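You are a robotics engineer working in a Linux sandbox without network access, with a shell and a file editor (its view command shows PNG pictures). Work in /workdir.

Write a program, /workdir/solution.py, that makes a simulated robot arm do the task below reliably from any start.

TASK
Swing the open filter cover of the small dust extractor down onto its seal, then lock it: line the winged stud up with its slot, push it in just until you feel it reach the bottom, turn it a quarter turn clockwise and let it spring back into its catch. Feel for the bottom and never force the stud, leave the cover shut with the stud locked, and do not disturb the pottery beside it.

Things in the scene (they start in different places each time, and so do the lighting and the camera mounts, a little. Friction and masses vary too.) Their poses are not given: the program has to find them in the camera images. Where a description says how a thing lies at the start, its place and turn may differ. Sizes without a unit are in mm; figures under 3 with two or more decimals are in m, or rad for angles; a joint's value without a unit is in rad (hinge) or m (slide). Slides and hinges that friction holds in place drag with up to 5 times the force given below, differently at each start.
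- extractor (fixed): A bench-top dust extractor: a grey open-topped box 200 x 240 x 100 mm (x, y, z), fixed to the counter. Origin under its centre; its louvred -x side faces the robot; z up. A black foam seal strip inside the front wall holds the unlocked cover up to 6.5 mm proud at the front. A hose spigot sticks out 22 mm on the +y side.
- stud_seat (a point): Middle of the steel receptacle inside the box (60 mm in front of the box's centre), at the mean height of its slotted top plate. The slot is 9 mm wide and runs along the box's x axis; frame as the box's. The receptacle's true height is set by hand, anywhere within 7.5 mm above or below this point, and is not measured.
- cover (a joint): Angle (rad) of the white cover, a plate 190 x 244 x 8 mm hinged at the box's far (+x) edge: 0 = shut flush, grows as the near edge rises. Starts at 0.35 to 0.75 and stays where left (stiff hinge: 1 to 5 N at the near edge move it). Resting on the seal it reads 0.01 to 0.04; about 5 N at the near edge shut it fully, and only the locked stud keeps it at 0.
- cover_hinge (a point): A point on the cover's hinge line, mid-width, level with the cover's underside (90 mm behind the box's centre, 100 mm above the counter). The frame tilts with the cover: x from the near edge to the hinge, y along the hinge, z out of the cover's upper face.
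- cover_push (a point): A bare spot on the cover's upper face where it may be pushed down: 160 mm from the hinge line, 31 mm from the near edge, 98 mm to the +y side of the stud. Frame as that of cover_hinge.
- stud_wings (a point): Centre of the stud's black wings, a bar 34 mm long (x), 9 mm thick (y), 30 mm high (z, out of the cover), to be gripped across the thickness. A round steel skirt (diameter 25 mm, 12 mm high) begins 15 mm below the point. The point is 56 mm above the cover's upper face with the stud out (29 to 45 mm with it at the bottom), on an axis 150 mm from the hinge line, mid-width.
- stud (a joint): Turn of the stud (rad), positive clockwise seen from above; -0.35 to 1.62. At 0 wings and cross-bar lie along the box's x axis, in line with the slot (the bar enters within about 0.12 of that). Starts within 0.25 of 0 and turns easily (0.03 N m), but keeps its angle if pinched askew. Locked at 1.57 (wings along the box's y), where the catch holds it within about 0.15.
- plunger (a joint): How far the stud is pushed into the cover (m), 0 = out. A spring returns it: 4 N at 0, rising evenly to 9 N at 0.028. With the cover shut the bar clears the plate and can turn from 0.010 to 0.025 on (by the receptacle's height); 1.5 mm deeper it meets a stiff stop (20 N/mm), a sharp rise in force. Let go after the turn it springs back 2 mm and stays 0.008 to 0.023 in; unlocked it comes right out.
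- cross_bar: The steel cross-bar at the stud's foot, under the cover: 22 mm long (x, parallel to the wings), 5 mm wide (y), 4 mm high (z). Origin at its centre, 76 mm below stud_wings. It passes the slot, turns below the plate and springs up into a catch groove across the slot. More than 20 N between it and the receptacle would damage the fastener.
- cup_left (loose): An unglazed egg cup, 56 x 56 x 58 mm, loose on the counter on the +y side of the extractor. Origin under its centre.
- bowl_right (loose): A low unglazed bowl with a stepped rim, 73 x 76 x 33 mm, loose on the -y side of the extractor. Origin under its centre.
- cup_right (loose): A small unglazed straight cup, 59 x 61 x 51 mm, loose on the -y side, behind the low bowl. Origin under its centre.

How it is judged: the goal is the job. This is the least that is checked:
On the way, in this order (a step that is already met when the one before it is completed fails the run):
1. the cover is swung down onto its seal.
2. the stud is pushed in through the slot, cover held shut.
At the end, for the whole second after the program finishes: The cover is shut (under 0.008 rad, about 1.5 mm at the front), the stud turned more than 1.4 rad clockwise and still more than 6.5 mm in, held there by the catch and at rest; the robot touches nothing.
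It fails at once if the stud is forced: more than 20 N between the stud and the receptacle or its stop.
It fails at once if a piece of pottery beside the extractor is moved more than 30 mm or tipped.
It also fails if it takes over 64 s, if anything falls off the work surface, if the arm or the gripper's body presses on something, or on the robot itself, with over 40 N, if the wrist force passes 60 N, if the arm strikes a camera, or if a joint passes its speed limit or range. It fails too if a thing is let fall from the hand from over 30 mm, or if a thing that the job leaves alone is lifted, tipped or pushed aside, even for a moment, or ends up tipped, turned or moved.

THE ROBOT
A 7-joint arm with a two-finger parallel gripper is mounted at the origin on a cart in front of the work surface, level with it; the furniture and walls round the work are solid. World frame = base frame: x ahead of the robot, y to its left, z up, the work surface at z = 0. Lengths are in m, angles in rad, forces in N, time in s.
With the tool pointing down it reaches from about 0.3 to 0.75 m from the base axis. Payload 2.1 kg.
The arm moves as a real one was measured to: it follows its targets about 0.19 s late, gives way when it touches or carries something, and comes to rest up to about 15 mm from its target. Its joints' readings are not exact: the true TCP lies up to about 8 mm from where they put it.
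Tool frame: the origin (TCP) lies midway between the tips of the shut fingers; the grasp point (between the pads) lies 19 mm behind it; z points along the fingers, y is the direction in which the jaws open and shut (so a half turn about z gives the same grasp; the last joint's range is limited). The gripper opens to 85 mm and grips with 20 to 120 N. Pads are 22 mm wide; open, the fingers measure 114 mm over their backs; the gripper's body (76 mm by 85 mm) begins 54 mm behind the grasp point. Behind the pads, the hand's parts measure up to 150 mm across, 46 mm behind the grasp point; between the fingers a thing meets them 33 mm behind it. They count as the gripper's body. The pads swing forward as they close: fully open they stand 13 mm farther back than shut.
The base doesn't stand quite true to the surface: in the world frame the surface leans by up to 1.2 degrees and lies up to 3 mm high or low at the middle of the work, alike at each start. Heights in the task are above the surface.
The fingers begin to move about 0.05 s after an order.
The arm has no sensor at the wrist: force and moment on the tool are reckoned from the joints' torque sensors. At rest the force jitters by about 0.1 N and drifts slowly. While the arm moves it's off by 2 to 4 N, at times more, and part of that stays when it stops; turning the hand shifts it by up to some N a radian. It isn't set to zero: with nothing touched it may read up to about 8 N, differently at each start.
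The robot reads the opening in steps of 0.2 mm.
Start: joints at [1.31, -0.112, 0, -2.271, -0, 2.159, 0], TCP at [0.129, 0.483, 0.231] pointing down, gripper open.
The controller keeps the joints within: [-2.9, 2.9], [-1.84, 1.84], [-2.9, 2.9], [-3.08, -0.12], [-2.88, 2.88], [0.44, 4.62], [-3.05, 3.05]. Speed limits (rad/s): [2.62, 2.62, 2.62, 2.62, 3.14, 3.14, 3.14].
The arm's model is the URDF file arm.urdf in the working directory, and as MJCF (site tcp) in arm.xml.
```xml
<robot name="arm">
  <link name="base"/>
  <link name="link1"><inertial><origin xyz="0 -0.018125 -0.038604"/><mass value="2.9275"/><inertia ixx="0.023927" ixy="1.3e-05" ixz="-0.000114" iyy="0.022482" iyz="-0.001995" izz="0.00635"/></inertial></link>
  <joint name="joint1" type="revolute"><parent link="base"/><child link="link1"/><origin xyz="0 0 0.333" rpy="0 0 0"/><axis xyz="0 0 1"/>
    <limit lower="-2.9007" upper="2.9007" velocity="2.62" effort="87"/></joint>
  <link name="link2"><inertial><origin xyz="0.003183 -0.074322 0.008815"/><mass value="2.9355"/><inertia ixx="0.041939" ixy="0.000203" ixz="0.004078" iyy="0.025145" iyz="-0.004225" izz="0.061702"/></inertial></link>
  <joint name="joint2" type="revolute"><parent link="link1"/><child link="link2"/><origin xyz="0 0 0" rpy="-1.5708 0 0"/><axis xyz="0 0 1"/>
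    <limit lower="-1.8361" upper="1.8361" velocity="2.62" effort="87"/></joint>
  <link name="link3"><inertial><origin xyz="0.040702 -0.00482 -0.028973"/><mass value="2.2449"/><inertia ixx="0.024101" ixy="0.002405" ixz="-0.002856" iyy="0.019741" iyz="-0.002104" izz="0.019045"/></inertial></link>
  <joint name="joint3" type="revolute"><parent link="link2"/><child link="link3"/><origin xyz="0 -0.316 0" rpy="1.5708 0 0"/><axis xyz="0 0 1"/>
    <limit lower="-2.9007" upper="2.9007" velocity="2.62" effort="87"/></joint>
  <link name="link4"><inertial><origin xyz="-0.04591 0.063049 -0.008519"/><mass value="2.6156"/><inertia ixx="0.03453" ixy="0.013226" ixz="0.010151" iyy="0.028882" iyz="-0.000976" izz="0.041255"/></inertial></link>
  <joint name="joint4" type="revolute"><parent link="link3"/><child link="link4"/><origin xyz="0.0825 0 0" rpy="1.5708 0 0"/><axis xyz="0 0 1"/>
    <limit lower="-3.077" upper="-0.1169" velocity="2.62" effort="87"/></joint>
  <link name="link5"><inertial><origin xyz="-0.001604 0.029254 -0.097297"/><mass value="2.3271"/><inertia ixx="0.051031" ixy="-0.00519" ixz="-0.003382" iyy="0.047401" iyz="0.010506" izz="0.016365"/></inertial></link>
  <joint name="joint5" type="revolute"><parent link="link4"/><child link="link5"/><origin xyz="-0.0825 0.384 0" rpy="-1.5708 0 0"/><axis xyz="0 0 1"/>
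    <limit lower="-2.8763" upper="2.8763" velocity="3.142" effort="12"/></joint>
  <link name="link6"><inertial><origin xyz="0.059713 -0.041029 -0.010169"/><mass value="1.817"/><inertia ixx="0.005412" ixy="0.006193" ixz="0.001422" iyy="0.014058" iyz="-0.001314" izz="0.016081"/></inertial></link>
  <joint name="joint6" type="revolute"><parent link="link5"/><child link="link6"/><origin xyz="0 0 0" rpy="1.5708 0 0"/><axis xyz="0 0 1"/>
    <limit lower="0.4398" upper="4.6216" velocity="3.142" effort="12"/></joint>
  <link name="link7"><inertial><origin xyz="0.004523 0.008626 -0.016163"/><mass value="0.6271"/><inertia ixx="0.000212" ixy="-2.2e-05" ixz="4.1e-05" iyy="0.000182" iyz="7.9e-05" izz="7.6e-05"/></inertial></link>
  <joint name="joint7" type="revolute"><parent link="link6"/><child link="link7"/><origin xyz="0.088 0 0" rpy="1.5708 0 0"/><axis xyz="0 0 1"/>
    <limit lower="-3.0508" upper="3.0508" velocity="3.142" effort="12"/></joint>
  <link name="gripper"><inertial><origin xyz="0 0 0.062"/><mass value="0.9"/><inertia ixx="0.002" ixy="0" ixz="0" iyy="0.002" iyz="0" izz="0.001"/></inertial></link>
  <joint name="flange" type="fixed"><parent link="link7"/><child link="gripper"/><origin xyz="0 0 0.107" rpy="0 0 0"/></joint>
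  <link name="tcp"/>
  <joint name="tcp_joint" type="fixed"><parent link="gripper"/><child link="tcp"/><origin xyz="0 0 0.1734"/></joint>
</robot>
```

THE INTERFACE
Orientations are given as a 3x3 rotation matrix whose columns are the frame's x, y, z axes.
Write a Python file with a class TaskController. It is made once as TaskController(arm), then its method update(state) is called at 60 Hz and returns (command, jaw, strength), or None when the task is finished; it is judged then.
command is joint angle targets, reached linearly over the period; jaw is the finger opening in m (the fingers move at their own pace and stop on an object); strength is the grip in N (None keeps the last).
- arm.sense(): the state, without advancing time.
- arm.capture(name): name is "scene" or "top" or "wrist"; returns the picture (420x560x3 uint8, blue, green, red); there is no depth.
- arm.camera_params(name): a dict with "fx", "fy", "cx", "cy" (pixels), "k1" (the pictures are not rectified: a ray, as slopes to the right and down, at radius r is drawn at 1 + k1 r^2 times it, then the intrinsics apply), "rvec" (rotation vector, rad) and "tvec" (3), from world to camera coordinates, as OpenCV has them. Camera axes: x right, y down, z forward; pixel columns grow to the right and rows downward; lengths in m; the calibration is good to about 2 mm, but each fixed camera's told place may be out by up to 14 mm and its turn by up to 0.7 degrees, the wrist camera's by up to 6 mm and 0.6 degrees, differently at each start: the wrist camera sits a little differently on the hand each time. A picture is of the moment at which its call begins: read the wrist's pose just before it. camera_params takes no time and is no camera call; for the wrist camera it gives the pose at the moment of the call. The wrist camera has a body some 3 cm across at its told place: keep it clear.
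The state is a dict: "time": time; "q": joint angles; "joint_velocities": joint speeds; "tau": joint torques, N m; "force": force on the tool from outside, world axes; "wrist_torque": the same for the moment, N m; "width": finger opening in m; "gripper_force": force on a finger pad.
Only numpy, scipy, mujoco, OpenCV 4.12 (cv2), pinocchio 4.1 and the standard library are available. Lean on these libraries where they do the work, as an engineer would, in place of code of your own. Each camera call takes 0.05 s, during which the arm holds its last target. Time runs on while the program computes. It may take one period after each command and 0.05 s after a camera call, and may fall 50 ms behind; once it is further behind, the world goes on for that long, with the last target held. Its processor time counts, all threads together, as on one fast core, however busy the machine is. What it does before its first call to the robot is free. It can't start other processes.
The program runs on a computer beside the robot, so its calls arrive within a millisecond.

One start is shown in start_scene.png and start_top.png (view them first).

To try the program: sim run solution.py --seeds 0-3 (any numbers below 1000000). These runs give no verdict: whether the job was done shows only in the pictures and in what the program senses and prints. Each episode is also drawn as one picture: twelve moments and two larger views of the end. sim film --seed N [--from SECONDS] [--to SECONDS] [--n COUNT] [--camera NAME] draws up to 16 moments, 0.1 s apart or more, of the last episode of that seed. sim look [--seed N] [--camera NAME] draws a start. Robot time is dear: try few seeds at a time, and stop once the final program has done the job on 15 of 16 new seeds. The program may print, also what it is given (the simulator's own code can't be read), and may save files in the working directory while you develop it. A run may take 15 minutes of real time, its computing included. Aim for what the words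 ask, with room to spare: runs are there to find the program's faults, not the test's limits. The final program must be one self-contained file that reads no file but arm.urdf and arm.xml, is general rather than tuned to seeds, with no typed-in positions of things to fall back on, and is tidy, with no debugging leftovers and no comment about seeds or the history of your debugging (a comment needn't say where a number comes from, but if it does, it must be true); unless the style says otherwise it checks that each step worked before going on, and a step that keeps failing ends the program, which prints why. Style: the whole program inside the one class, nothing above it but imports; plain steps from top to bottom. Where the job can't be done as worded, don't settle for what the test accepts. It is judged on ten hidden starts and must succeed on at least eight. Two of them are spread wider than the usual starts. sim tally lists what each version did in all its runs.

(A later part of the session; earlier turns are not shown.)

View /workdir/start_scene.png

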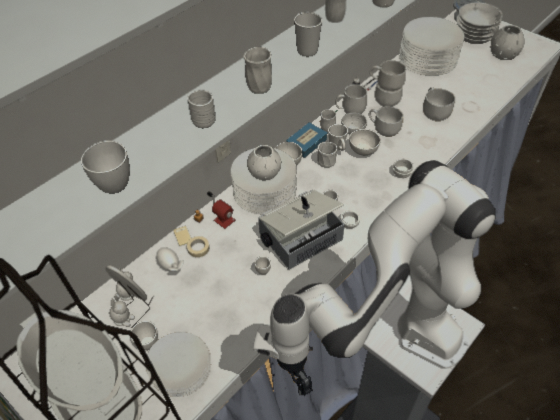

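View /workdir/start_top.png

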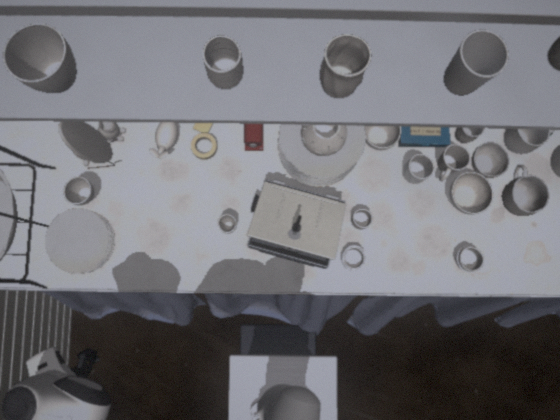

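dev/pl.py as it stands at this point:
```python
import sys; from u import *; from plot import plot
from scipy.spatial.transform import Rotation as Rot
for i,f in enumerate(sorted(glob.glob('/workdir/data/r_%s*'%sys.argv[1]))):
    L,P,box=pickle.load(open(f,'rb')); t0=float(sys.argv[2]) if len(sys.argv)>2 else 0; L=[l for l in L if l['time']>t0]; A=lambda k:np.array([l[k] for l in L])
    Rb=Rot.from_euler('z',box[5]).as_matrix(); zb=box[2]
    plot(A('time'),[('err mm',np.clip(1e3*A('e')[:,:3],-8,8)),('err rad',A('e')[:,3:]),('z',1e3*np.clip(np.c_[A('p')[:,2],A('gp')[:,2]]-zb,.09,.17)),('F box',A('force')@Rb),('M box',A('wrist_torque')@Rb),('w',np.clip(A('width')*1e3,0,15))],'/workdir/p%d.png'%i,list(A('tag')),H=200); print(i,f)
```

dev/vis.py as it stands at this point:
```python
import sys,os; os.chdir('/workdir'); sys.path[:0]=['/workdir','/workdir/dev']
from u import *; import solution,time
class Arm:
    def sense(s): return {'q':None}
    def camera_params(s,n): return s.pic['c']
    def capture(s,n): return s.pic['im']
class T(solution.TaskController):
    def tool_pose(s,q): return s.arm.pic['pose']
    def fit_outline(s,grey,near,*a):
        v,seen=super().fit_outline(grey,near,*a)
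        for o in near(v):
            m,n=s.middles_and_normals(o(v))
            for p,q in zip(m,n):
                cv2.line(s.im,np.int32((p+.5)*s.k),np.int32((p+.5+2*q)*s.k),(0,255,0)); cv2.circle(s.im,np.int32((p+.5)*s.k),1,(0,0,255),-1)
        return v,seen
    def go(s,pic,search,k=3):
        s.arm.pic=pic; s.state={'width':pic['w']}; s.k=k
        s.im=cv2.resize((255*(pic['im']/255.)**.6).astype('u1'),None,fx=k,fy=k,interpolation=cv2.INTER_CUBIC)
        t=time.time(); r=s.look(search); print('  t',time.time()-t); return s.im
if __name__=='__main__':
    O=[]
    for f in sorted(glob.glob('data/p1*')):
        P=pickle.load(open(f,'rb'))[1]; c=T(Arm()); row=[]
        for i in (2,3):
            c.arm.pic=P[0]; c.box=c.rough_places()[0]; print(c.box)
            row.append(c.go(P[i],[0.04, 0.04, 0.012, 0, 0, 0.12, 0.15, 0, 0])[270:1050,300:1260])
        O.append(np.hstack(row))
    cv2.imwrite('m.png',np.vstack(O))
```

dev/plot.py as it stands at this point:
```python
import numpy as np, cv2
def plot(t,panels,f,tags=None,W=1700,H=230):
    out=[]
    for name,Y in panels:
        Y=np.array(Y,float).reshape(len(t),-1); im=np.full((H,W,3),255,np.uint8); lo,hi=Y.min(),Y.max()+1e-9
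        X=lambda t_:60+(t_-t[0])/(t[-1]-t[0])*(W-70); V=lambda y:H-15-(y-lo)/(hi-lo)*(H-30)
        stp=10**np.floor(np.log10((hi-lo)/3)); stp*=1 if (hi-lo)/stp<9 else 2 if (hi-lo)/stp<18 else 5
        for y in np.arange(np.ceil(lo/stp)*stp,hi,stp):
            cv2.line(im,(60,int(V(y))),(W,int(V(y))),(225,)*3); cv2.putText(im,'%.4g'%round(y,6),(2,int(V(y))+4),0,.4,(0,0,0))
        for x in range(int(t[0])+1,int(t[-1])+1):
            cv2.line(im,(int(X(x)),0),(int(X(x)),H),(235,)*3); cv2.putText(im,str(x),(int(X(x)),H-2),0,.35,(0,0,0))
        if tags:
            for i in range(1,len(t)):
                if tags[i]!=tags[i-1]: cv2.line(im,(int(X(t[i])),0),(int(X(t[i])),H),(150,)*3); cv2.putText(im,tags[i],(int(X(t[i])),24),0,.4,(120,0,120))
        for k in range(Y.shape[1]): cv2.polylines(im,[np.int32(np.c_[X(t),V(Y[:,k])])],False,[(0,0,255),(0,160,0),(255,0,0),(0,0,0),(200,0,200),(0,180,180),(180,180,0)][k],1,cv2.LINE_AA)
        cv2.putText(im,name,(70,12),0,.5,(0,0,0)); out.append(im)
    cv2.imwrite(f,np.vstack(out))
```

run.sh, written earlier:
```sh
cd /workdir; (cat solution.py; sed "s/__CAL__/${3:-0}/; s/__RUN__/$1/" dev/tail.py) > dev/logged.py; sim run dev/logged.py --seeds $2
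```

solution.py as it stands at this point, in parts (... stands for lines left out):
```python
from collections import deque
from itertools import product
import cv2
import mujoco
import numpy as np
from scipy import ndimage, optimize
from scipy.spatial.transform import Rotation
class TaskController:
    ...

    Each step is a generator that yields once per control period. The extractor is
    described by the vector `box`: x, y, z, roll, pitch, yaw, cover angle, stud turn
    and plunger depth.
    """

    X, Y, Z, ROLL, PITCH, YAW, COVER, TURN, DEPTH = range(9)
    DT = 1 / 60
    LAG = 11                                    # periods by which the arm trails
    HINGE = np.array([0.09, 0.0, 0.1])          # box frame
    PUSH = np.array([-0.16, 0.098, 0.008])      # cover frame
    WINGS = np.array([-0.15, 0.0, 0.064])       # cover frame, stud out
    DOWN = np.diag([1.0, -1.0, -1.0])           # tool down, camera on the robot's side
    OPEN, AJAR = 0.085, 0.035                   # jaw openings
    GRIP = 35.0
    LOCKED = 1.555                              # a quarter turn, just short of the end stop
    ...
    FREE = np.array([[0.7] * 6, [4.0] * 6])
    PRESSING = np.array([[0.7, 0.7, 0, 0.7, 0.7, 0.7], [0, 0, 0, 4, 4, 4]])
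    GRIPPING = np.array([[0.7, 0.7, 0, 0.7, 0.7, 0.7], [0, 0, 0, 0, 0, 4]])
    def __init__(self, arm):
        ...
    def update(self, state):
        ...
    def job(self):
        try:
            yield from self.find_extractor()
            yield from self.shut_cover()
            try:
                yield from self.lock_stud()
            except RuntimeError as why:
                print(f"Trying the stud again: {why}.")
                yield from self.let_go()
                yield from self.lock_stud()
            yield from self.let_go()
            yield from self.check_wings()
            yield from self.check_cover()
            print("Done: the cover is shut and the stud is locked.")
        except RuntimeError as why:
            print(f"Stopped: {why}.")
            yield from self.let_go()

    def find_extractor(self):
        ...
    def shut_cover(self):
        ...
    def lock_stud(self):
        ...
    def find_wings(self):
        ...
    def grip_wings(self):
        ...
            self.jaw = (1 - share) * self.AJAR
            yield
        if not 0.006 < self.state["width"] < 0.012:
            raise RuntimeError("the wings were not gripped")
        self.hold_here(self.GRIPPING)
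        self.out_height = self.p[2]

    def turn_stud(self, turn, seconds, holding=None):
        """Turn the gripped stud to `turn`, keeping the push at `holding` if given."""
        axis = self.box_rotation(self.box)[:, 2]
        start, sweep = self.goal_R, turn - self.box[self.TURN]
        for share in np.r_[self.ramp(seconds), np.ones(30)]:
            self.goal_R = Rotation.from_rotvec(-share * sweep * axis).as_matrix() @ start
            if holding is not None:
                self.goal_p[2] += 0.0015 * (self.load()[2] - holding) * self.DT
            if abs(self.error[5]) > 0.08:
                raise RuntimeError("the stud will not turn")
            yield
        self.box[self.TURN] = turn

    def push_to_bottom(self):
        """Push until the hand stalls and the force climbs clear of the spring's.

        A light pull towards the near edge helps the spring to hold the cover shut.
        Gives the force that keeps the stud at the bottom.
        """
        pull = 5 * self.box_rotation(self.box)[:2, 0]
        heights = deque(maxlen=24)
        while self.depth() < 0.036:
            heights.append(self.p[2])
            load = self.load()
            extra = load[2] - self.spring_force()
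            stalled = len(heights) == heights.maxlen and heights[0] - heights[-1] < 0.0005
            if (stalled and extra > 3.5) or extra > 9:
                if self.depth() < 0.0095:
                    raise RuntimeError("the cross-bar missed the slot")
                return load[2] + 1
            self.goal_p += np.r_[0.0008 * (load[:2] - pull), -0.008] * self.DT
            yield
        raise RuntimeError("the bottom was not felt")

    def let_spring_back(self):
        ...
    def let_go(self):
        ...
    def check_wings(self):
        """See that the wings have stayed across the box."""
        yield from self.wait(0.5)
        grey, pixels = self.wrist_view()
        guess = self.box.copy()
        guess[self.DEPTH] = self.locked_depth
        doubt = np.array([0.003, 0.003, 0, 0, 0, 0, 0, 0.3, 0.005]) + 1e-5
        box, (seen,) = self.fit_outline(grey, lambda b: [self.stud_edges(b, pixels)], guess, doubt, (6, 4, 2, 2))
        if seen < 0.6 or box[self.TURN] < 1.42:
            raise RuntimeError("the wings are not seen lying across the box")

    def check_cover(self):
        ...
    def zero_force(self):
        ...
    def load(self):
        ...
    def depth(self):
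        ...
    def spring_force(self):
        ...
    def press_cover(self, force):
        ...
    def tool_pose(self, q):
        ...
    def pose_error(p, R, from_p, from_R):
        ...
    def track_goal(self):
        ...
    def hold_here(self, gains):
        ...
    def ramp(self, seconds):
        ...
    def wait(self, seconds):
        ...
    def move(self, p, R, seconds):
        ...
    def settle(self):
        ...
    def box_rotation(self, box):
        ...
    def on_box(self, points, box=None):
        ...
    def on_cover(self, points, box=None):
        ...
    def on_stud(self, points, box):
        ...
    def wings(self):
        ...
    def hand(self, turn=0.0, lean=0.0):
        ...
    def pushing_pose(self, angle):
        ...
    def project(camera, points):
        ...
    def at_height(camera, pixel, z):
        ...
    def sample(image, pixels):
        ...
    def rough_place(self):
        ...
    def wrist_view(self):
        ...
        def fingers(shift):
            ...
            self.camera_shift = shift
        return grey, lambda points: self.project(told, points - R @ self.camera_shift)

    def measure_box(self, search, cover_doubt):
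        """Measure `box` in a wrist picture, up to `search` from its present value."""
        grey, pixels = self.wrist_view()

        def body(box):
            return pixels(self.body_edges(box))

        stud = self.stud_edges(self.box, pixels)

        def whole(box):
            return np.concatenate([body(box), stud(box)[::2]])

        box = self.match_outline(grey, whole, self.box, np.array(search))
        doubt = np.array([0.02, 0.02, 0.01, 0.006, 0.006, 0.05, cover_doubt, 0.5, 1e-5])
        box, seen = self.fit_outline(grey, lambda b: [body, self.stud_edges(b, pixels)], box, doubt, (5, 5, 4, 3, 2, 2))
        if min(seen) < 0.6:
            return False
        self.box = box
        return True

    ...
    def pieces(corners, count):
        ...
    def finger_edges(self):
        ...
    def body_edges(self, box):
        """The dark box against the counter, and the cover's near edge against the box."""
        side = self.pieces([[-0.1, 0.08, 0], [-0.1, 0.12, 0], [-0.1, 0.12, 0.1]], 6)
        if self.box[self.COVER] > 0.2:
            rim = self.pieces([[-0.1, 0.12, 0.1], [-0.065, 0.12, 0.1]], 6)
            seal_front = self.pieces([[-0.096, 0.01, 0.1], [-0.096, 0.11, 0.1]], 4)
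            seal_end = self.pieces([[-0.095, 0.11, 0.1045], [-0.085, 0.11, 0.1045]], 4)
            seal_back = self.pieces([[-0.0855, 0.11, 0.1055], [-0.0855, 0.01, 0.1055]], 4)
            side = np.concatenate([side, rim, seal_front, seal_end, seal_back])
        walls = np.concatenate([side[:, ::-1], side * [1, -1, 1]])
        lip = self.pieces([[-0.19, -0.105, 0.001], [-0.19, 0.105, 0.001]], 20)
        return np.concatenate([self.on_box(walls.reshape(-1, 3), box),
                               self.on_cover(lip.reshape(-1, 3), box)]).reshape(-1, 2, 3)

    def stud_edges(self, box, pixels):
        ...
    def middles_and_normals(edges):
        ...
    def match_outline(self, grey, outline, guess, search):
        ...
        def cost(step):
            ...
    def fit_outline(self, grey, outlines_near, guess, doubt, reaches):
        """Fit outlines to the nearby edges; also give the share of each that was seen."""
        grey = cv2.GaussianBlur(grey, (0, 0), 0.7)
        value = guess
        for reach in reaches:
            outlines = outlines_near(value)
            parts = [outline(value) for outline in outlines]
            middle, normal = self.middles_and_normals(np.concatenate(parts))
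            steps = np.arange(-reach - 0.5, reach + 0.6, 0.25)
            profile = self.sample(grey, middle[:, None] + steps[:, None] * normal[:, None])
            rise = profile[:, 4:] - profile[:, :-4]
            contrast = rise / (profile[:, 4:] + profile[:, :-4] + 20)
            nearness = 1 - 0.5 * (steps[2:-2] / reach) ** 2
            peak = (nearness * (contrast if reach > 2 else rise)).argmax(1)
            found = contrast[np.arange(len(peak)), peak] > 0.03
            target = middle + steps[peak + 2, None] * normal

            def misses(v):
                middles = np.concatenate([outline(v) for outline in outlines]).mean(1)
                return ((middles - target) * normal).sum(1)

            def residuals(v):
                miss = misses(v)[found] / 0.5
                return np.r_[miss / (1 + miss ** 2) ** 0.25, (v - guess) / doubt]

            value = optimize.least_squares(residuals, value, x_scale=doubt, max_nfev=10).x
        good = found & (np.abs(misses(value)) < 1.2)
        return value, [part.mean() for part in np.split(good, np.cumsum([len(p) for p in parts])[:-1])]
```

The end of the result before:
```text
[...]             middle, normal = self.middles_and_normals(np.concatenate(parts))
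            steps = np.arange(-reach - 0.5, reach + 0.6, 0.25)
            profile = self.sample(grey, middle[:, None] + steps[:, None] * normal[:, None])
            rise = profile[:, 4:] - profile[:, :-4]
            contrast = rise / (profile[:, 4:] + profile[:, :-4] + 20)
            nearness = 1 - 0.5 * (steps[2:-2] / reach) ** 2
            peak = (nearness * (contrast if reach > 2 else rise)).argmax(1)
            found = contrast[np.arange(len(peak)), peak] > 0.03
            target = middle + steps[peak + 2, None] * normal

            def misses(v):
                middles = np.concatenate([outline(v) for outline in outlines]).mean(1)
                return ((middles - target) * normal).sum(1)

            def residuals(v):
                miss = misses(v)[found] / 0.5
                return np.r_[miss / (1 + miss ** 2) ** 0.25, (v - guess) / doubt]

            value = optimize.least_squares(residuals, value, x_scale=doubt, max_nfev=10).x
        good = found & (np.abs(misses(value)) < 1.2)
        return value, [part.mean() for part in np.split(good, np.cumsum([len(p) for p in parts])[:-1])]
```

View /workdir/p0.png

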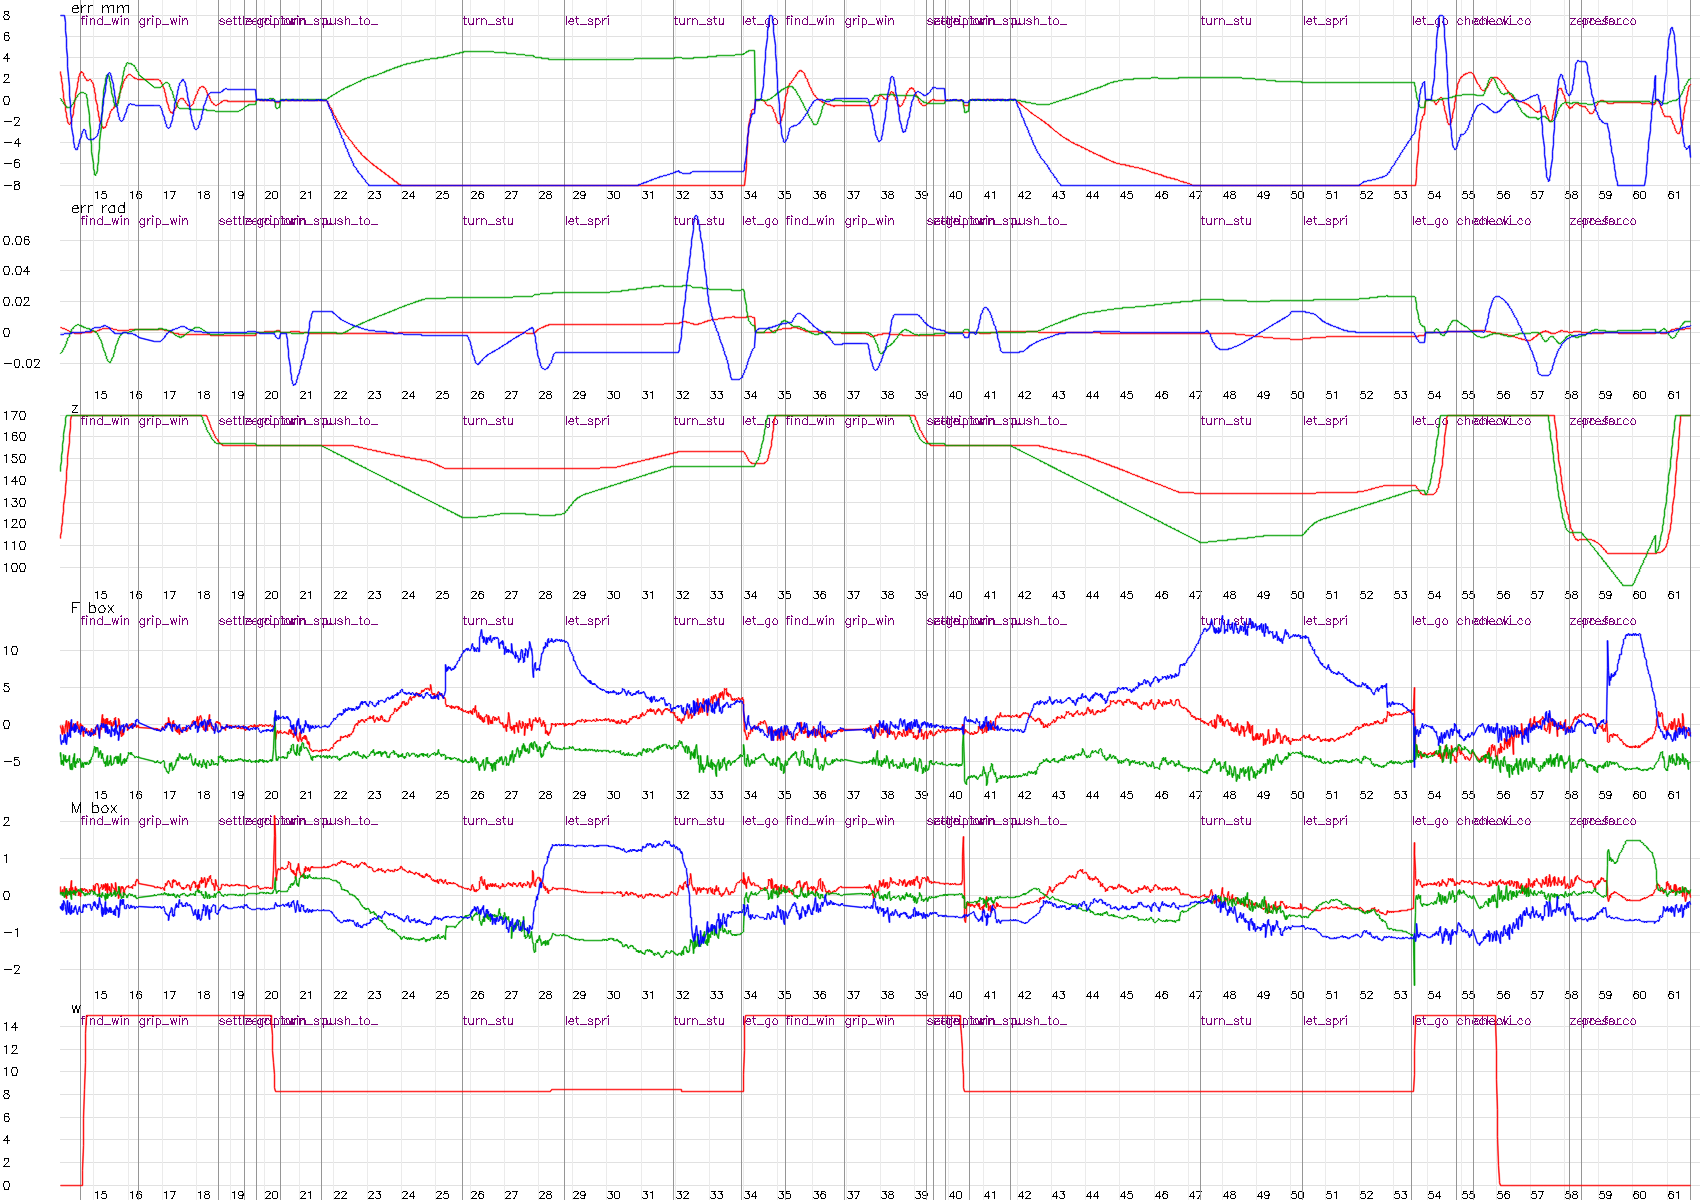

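```bash
cd /workdir; python3 - <<'E'
import pickle,glob,numpy as np
for f in sorted(glob.glob('data/r_[bcde]*')):
    L=pickle.load(open(f,'rb'))[0]; M=np.array([l['wrist_torque'][2] for l in L])
    D=[abs(M[i-5:i+1].mean()-M[i-23:i-17].mean()) for i in range(30,len(L)) if all(l['tag']=='turn_stu' for l in L[i-23:i+1]) and not (f[7]=='e' and L[i]['time']<36)]
    if D: print(f,round(max(D),2))
s=open('solution.py').read()
a=s.index("    def turn_stud"); b=s.index("    def push_to_bottom")
s=s[:a]+'''    def turn_stud(self, turn, seconds, holding=None):
        """Turn the gripped stud to `turn`, keeping the push at `holding` if given.

        If the stud resists, the turn ends there and is eased back a little.
        """
        axis = self.box_rotation(self.box)[:, 2]
        start, sweep = self.goal_R, turn - self.box[self.TURN]
        angles = sweep * np.r_[self.ramp(seconds), np.ones(30)]
        moments = deque(maxlen=24)
        for i, angle in enumerate(angles):
            moments.append(self.state["wrist_torque"][2] * np.sign(sweep))
            recent = np.array(moments)
            resists = recent[-6:].mean() - recent[:6].mean() > 0.6
            if resists:
                angle = angles[max(i - self.LAG, 0)] - 0.05 * np.sign(sweep)
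            self.goal_R = Rotation.from_rotvec(-angle * axis).as_matrix() @ start
            if holding is not None:
                self.goal_p[2] += 0.0015 * (self.load()[2] - holding) * self.DT
            yield
            if resists:
                self.goals.clear()
                self.trim[5] = 0
                yield from self.wait(0.5)
                break
        self.box[self.TURN] += angle

'''+s[b:]
s=s.replace("""            yield from self.check_cover()
            print("Done: the cover is shut and the stud is locked.")
""","""            if self.state["time"] > self.TIME_LIMIT - 10:
                raise RuntimeError("the stud is locked, but no time is left to check the cover")
            yield from self.check_cover()
            print("Done: the cover is shut and the stud is locked.")
""").replace("    DT = 1 / 60\n","    DT = 1 / 60\n    TIME_LIMIT = 64\n")
s=s.replace('''"""The dark box against the counter, and the cover's near edge against the box."""''','''"""Edges of the box's front and the cover's near edge; if open, of rim and seal too."""''')
s=s.replace("""        def body(box):
            return pixels(self.body_edges(box))

        stud = self.stud_edges(self.box, pixels)

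""","""        def body(box):
            return pixels(self.body_edges(box))

""").replace("""        grey, pixels = self.wrist_view()

        def body""","""        grey, pixels = self.wrist_view()
        stud = self.stud_edges(self.box, pixels)

        def body""")
s=s.replace('''        """Measure `box` in a wrist picture, up to `search` from its present value."""''','''        """Measure `box` in a wrist picture, up to about `search` from its present value."""''')
s=s.replace('''        """Fit outlines to the nearby edges; also give the share of each that was seen."""''','''        """Fit outlines to edges within `reaches` pixels, round by round.

        `doubt` is how far each parameter may stray from `guess`. Gives the parameters
        and the share of each outline that was seen.
        """''')
open('solution.py','w').write(s)
E
bash dev/run.sh f 45 3; python3 dev/pl.py f 14; bash dev/run.sh g 100-102
```

View /workdir/p0.png

```text
data/r_b_+0.148_0.466.pkl 0.23
data/r_b_-0.020_0.557.pkl 0.13
data/r_c_+0.148_0.466.pkl 0.23
data/r_c_+0.178_0.509.pkl 0.24
data/r_c_-0.020_0.557.pkl 0.13
data/r_d_-0.016_0.495.pkl 0.3
data/r_d_-0.108_0.569.pkl 0.2
data/r_d_-0.140_0.476.pkl 0.37
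data/r_e_-0.016_0.495.pkl 0.32
data/r_e_-0.124_0.540.pkl 0.25
seed 45: ran (60.37 s, 2.07 s of it while the program computed)
  peaks (forces smoothed over 0.04 s; joint_speed as a share of its limit): {'wrist_N': 19.17, 'joint_speed': 0.58}
  printed:
     fit 0.4875 -0.0113 -0.0003 -0.0020 -0.0100 -0.2374 0.6310 -0.0088 0.0000 seen [0.98 0.98]
     press 0.1110 vs model 4.1 mm
     fit 0.4861 -0.0076 -0.0024 -0.0015 -0.0241 -0.2307 0.0234 -0.0169 0.0000 seen [1. 1.]
     bottom 10.7 mm hold 10.5 spring 5.9
     rose 7.0 kept 3.7 False peak over spring 8.0
    Trying the stud again: the catch did not hold the stud.
     fit 0.4869 -0.0075 -0.0001 0.0007 -0.0324 -0.2298 0.0253 1.6052 0.0000 seen [1. 1.]
     bottom 21.5 mm hold 12.4 spring 7.8
     rose 3.8 kept 17.7 True peak over spring 8.6
     fit -0.0055 0.0004 -0.0000 seen [0.89]
     fit 0.4890 -0.0083 0.0052 0.0007 -0.0324 -0.2298 0.0253 1.6010 0.0265 seen [1.]
     press 0.1112 vs model 0.2 mm
    Done: the cover is shut and the stud is locked.
    data/r_f_-0.016_0.495.pkl
seed 45 drawn, picture: /workdir/pics/film_17_45.png
1 run
0 /workdir/data/r_f_-0.016_0.495.pkl
seed 100: ran (43.28 s, 1.43 s of it while the program computed)
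  peaks (forces smoothed over 0.04 s; joint_speed as a share of its limit): {'wrist_N': 20.63, 'joint_speed': 0.41}
  printed:
     fit 0.5280 0.0149 -0.0030 -0.0118 -0.0121 0.0328 0.7543 0.0595 0.0000 seen [0.89 1.  ]
     press 0.1114 vs model 8.5 mm
     fit 0.5269 0.0196 0.0012 -0.0086 -0.0193 0.0383 0.0235 0.0441 -0.0000 seen [0.91 0.97]
     bottom 17.2 mm hold 11.7 spring 7.1
     rose 4.0 kept 13.2 True peak over spring 7.5
     fit -0.0059 0.0000 0.0019 seen [0.86]
     fit 0.5283 0.0197 0.0056 -0.0086 -0.0193 0.0383 0.0235 1.6122 0.0183 seen [0.95]
     press 0.1115 vs model 0.1 mm
    Done: the cover is shut and the stud is locked.
    data/r_g_+0.003_0.523.pkl
seed 101: ran (34.93 s, 1.62 s of it while the program computed)
  peaks (forces smoothed over 0.04 s; joint_speed as a share of its limit): {'wrist_N': 19.66, 'joint_speed': 0.4}
  printed:
     fit -0.0045 0.0011 0.0037 seen [0.81]
     fit 0.5703 -0.0446 -0.0005 -0.0054 -0.0116 0.0688 0.4697 -0.0022 -0.0000 seen [0.92 0.8 ]
     press 0.1110 vs model 4.9 mm
     fit 0.5691 -0.0403 -0.0016 -0.0038 -0.0234 0.0768 0.0232 0.2023 -0.0000 seen [1. 1.]
     bottom 14.1 mm hold 11.1 spring 6.5
     rose 2.1 kept 11.9 True peak over spring 6.1
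     fit 0.5713 -0.0408 0.0050 -0.0038 -0.0234 0.0768 0.0232 0.4836 0.0214 seen [1.]
    Stopped: the wings are not seen lying across the box.
    data/r_g_-0.037_0.566.pkl
seed 102: ran (41.46 s, 1.39 s of it while the program computed)
  peaks (forces smoothed over 0.04 s; joint_speed as a share of its limit): {'wrist_N': 17.94, 'joint_speed': 0.42}
  printed:
     fit 0.4770 0.0871 0.0009 0.0003 -0.0142 -0.1349 0.6281 -0.0067 0.0000 seen [0.95 0.98]
     press 0.1120 vs model 4.1 mm
     fit 0.4737 0.0906 -0.0013 -0.0009 -0.0260 -0.1284 0.0230 -0.0098 0.0000 seen [0.91 1.  ]
     bottom 13.8 mm hold 11.0 spring 6.5
     rose 3.9 kept 9.8 True peak over spring 6.6
     fit -0.0001 -0.0002 -0.0043 seen [0.89]
     fit 0.4757 0.0902 0.0060 -0.0009 -0.0260 -0.1284 0.0230 1.6138 0.0180 seen [1.]
     press 0.1123 vs model 0.2 mm
    Done: the cover is shut and the stud is locked.
    data/r_g_+0.099_0.481.pkl
seed 100 drawn, picture: /workdir/pics/film_20_100.png
seed 101 drawn, picture: /workdir/pics/film_20_101.png
seed 102 drawn, picture: /workdir/pics/film_20_102.png
3 run
```

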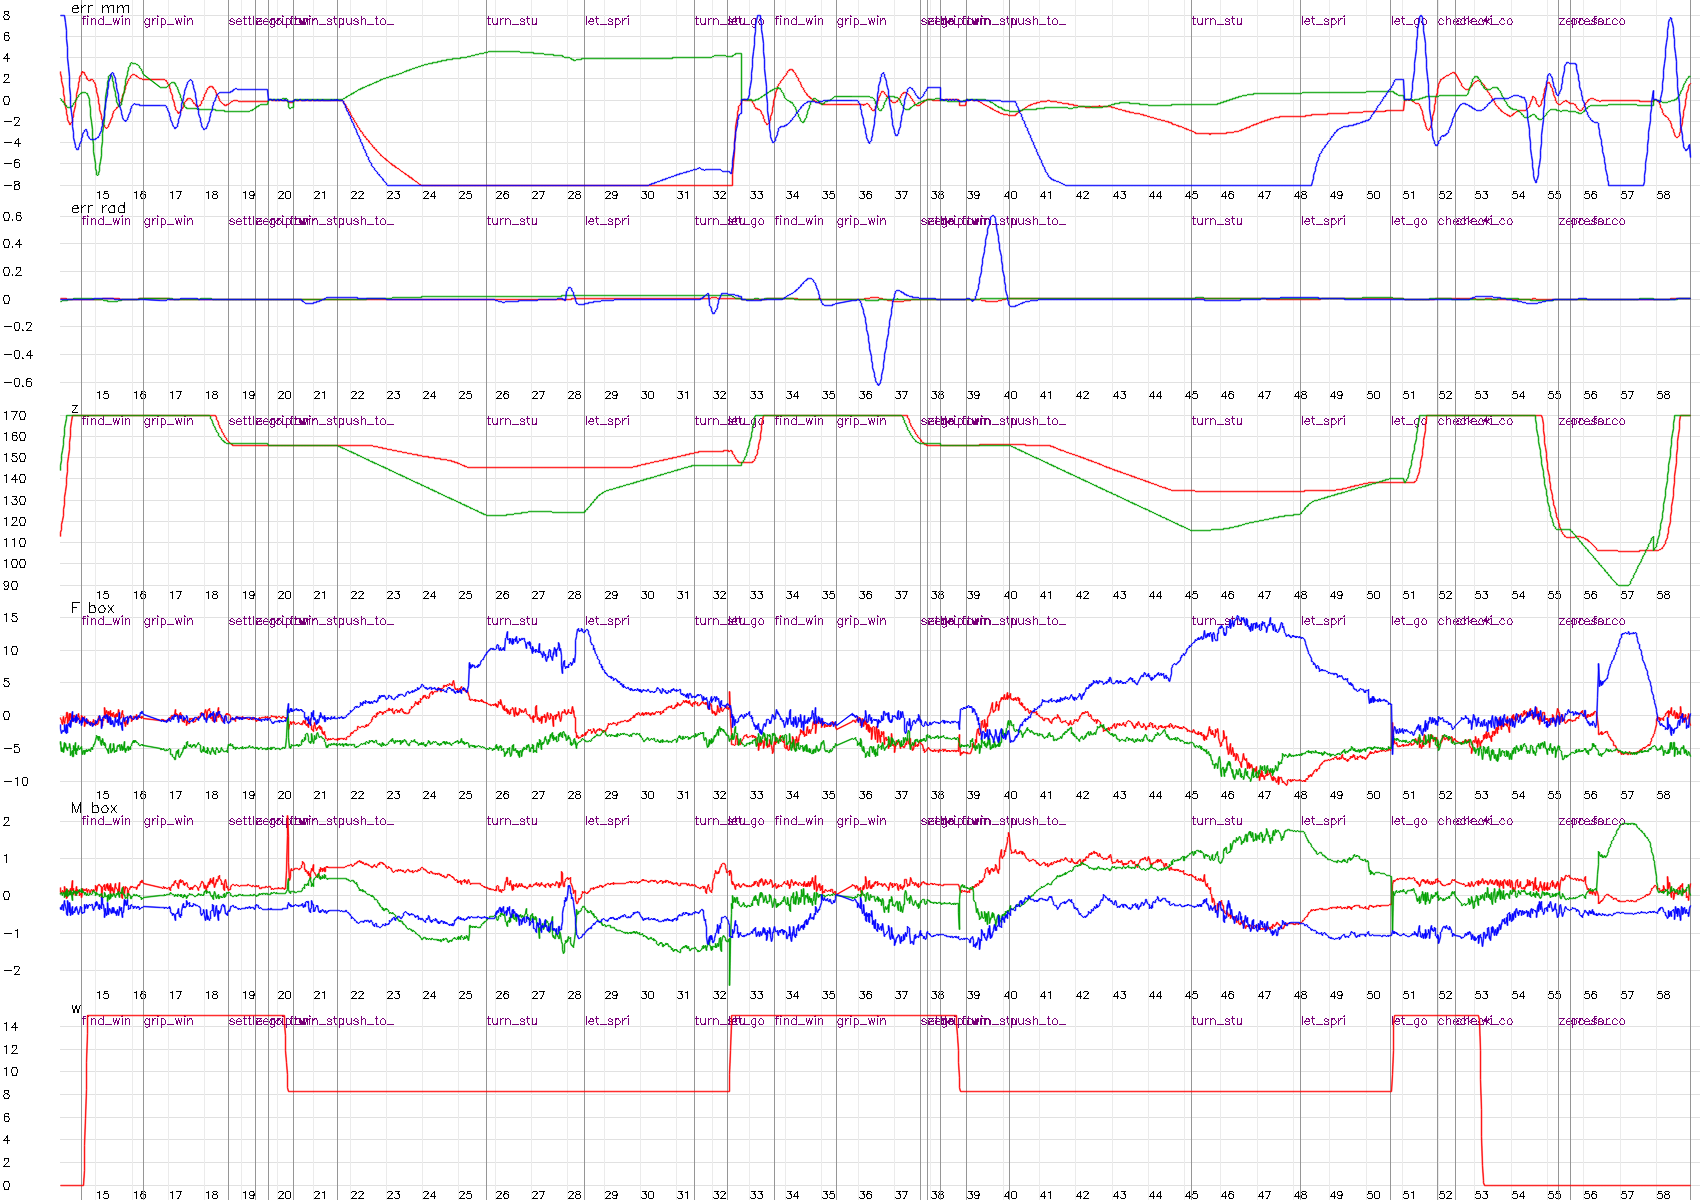

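```bash
cd /workdir; cat > dev/mz.py <<'E'
from vis import *; from plot import plot
import sys
pan=[]
for f in sorted(glob.glob('data/r_g*')+glob.glob('data/r_d_-0.140*')):
    L,P,box=pickle.load(open(f,'rb')); i0=[i for i,l in enumerate(L) if l['tag']=='push_to_'][-1]; L=L[i0-60:i0+330]; A=lambda k:np.array([l[k] for l in L])
    yaw=-np.arctan2(A('R')[:,1,0],A('R')[:,0,0])+box[5]; print(f,yaw[0],yaw.max(),yaw[-1])
    pan.append((f+' Mz,tau7,yaw',np.c_[A('wrist_torque')[:,2]-A('wrist_torque')[0,2],A('tau')[:,6]-A('tau')[0,6],yaw]))
plot(np.arange(390)/60,pan,'m.png',H=300)
O=[]
for f in sorted(glob.glob('data/r_g*')+glob.glob('data/r_d_-0.140*')):
    L,P,box=pickle.load(open(f,'rb')); c=T(Arm()); c.box=box; p=[p for p in P if p['n']=='wrist'][2]
    g=cv2.cvtColor(p['im'],6).astype('f4'); R=p['pose'][1]; px=lambda X:c.project(p['c'],X-R@P[-1]['shift'])
    b=box.copy(); b[8]=.018; c.k=8; c.im=cv2.resize((255*(p['im']/255.)**.5).astype('u1'),None,fx=8,fy=8,interpolation=cv2.INTER_CUBIC)
    b2,s2=c.fit_outline(g,lambda b:[c.stud_edges(b,px)],b,np.array([.02,.02,.02,1e-5,1e-5,1e-5,1e-5,.3,1e-5]),(8,5,3,2,2,2)); print(b2,s2)
    u,v=np.int32(px(c.on_stud([0,0,-.01],b2))*8); O.append(c.im[v-400:v+400,u-230:u+230])
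cv2.imwrite('p0.png',np.hstack(O))
E
cd dev; python3 mz.py
```

View /workdir/m.png

View /workdir/p0.png

```text
data/r_d_-0.140_0.476.pkl -0.0009610779882921472 1.5855635934748473 1.5713523002995273
data/r_g_+0.003_0.523.pkl -0.0012650673394352108 1.5694414244788804 1.5553088256988843
data/r_g_+0.099_0.481.pkl -0.0017294678189390955 1.5670820027795052 1.5530570544130096
data/r_g_-0.037_0.566.pkl -0.0003958658303891971 0.6326774883953799 0.4853810473825699
[ 0.4678 -0.1545  0.0043 -0.0093 -0.0185 -0.0361  0.0225  1.5835  0.018 ] [np.float64(0.9838709677419355)]
[ 0.5283  0.0195  0.005  -0.0086 -0.0193  0.0383  0.0235  1.6145  0.018 ] [np.float64(0.9482758620689655)]
[ 0.4757  0.0899  0.0055 -0.0009 -0.026  -0.1284  0.023   1.6136  0.018 ] [np.float64(1.0)]
[ 0.5716 -0.0409  0.0012 -0.0038 -0.0234  0.0768  0.0232  0.4841  0.018 ] [np.float64(0.9838709677419355)]
```

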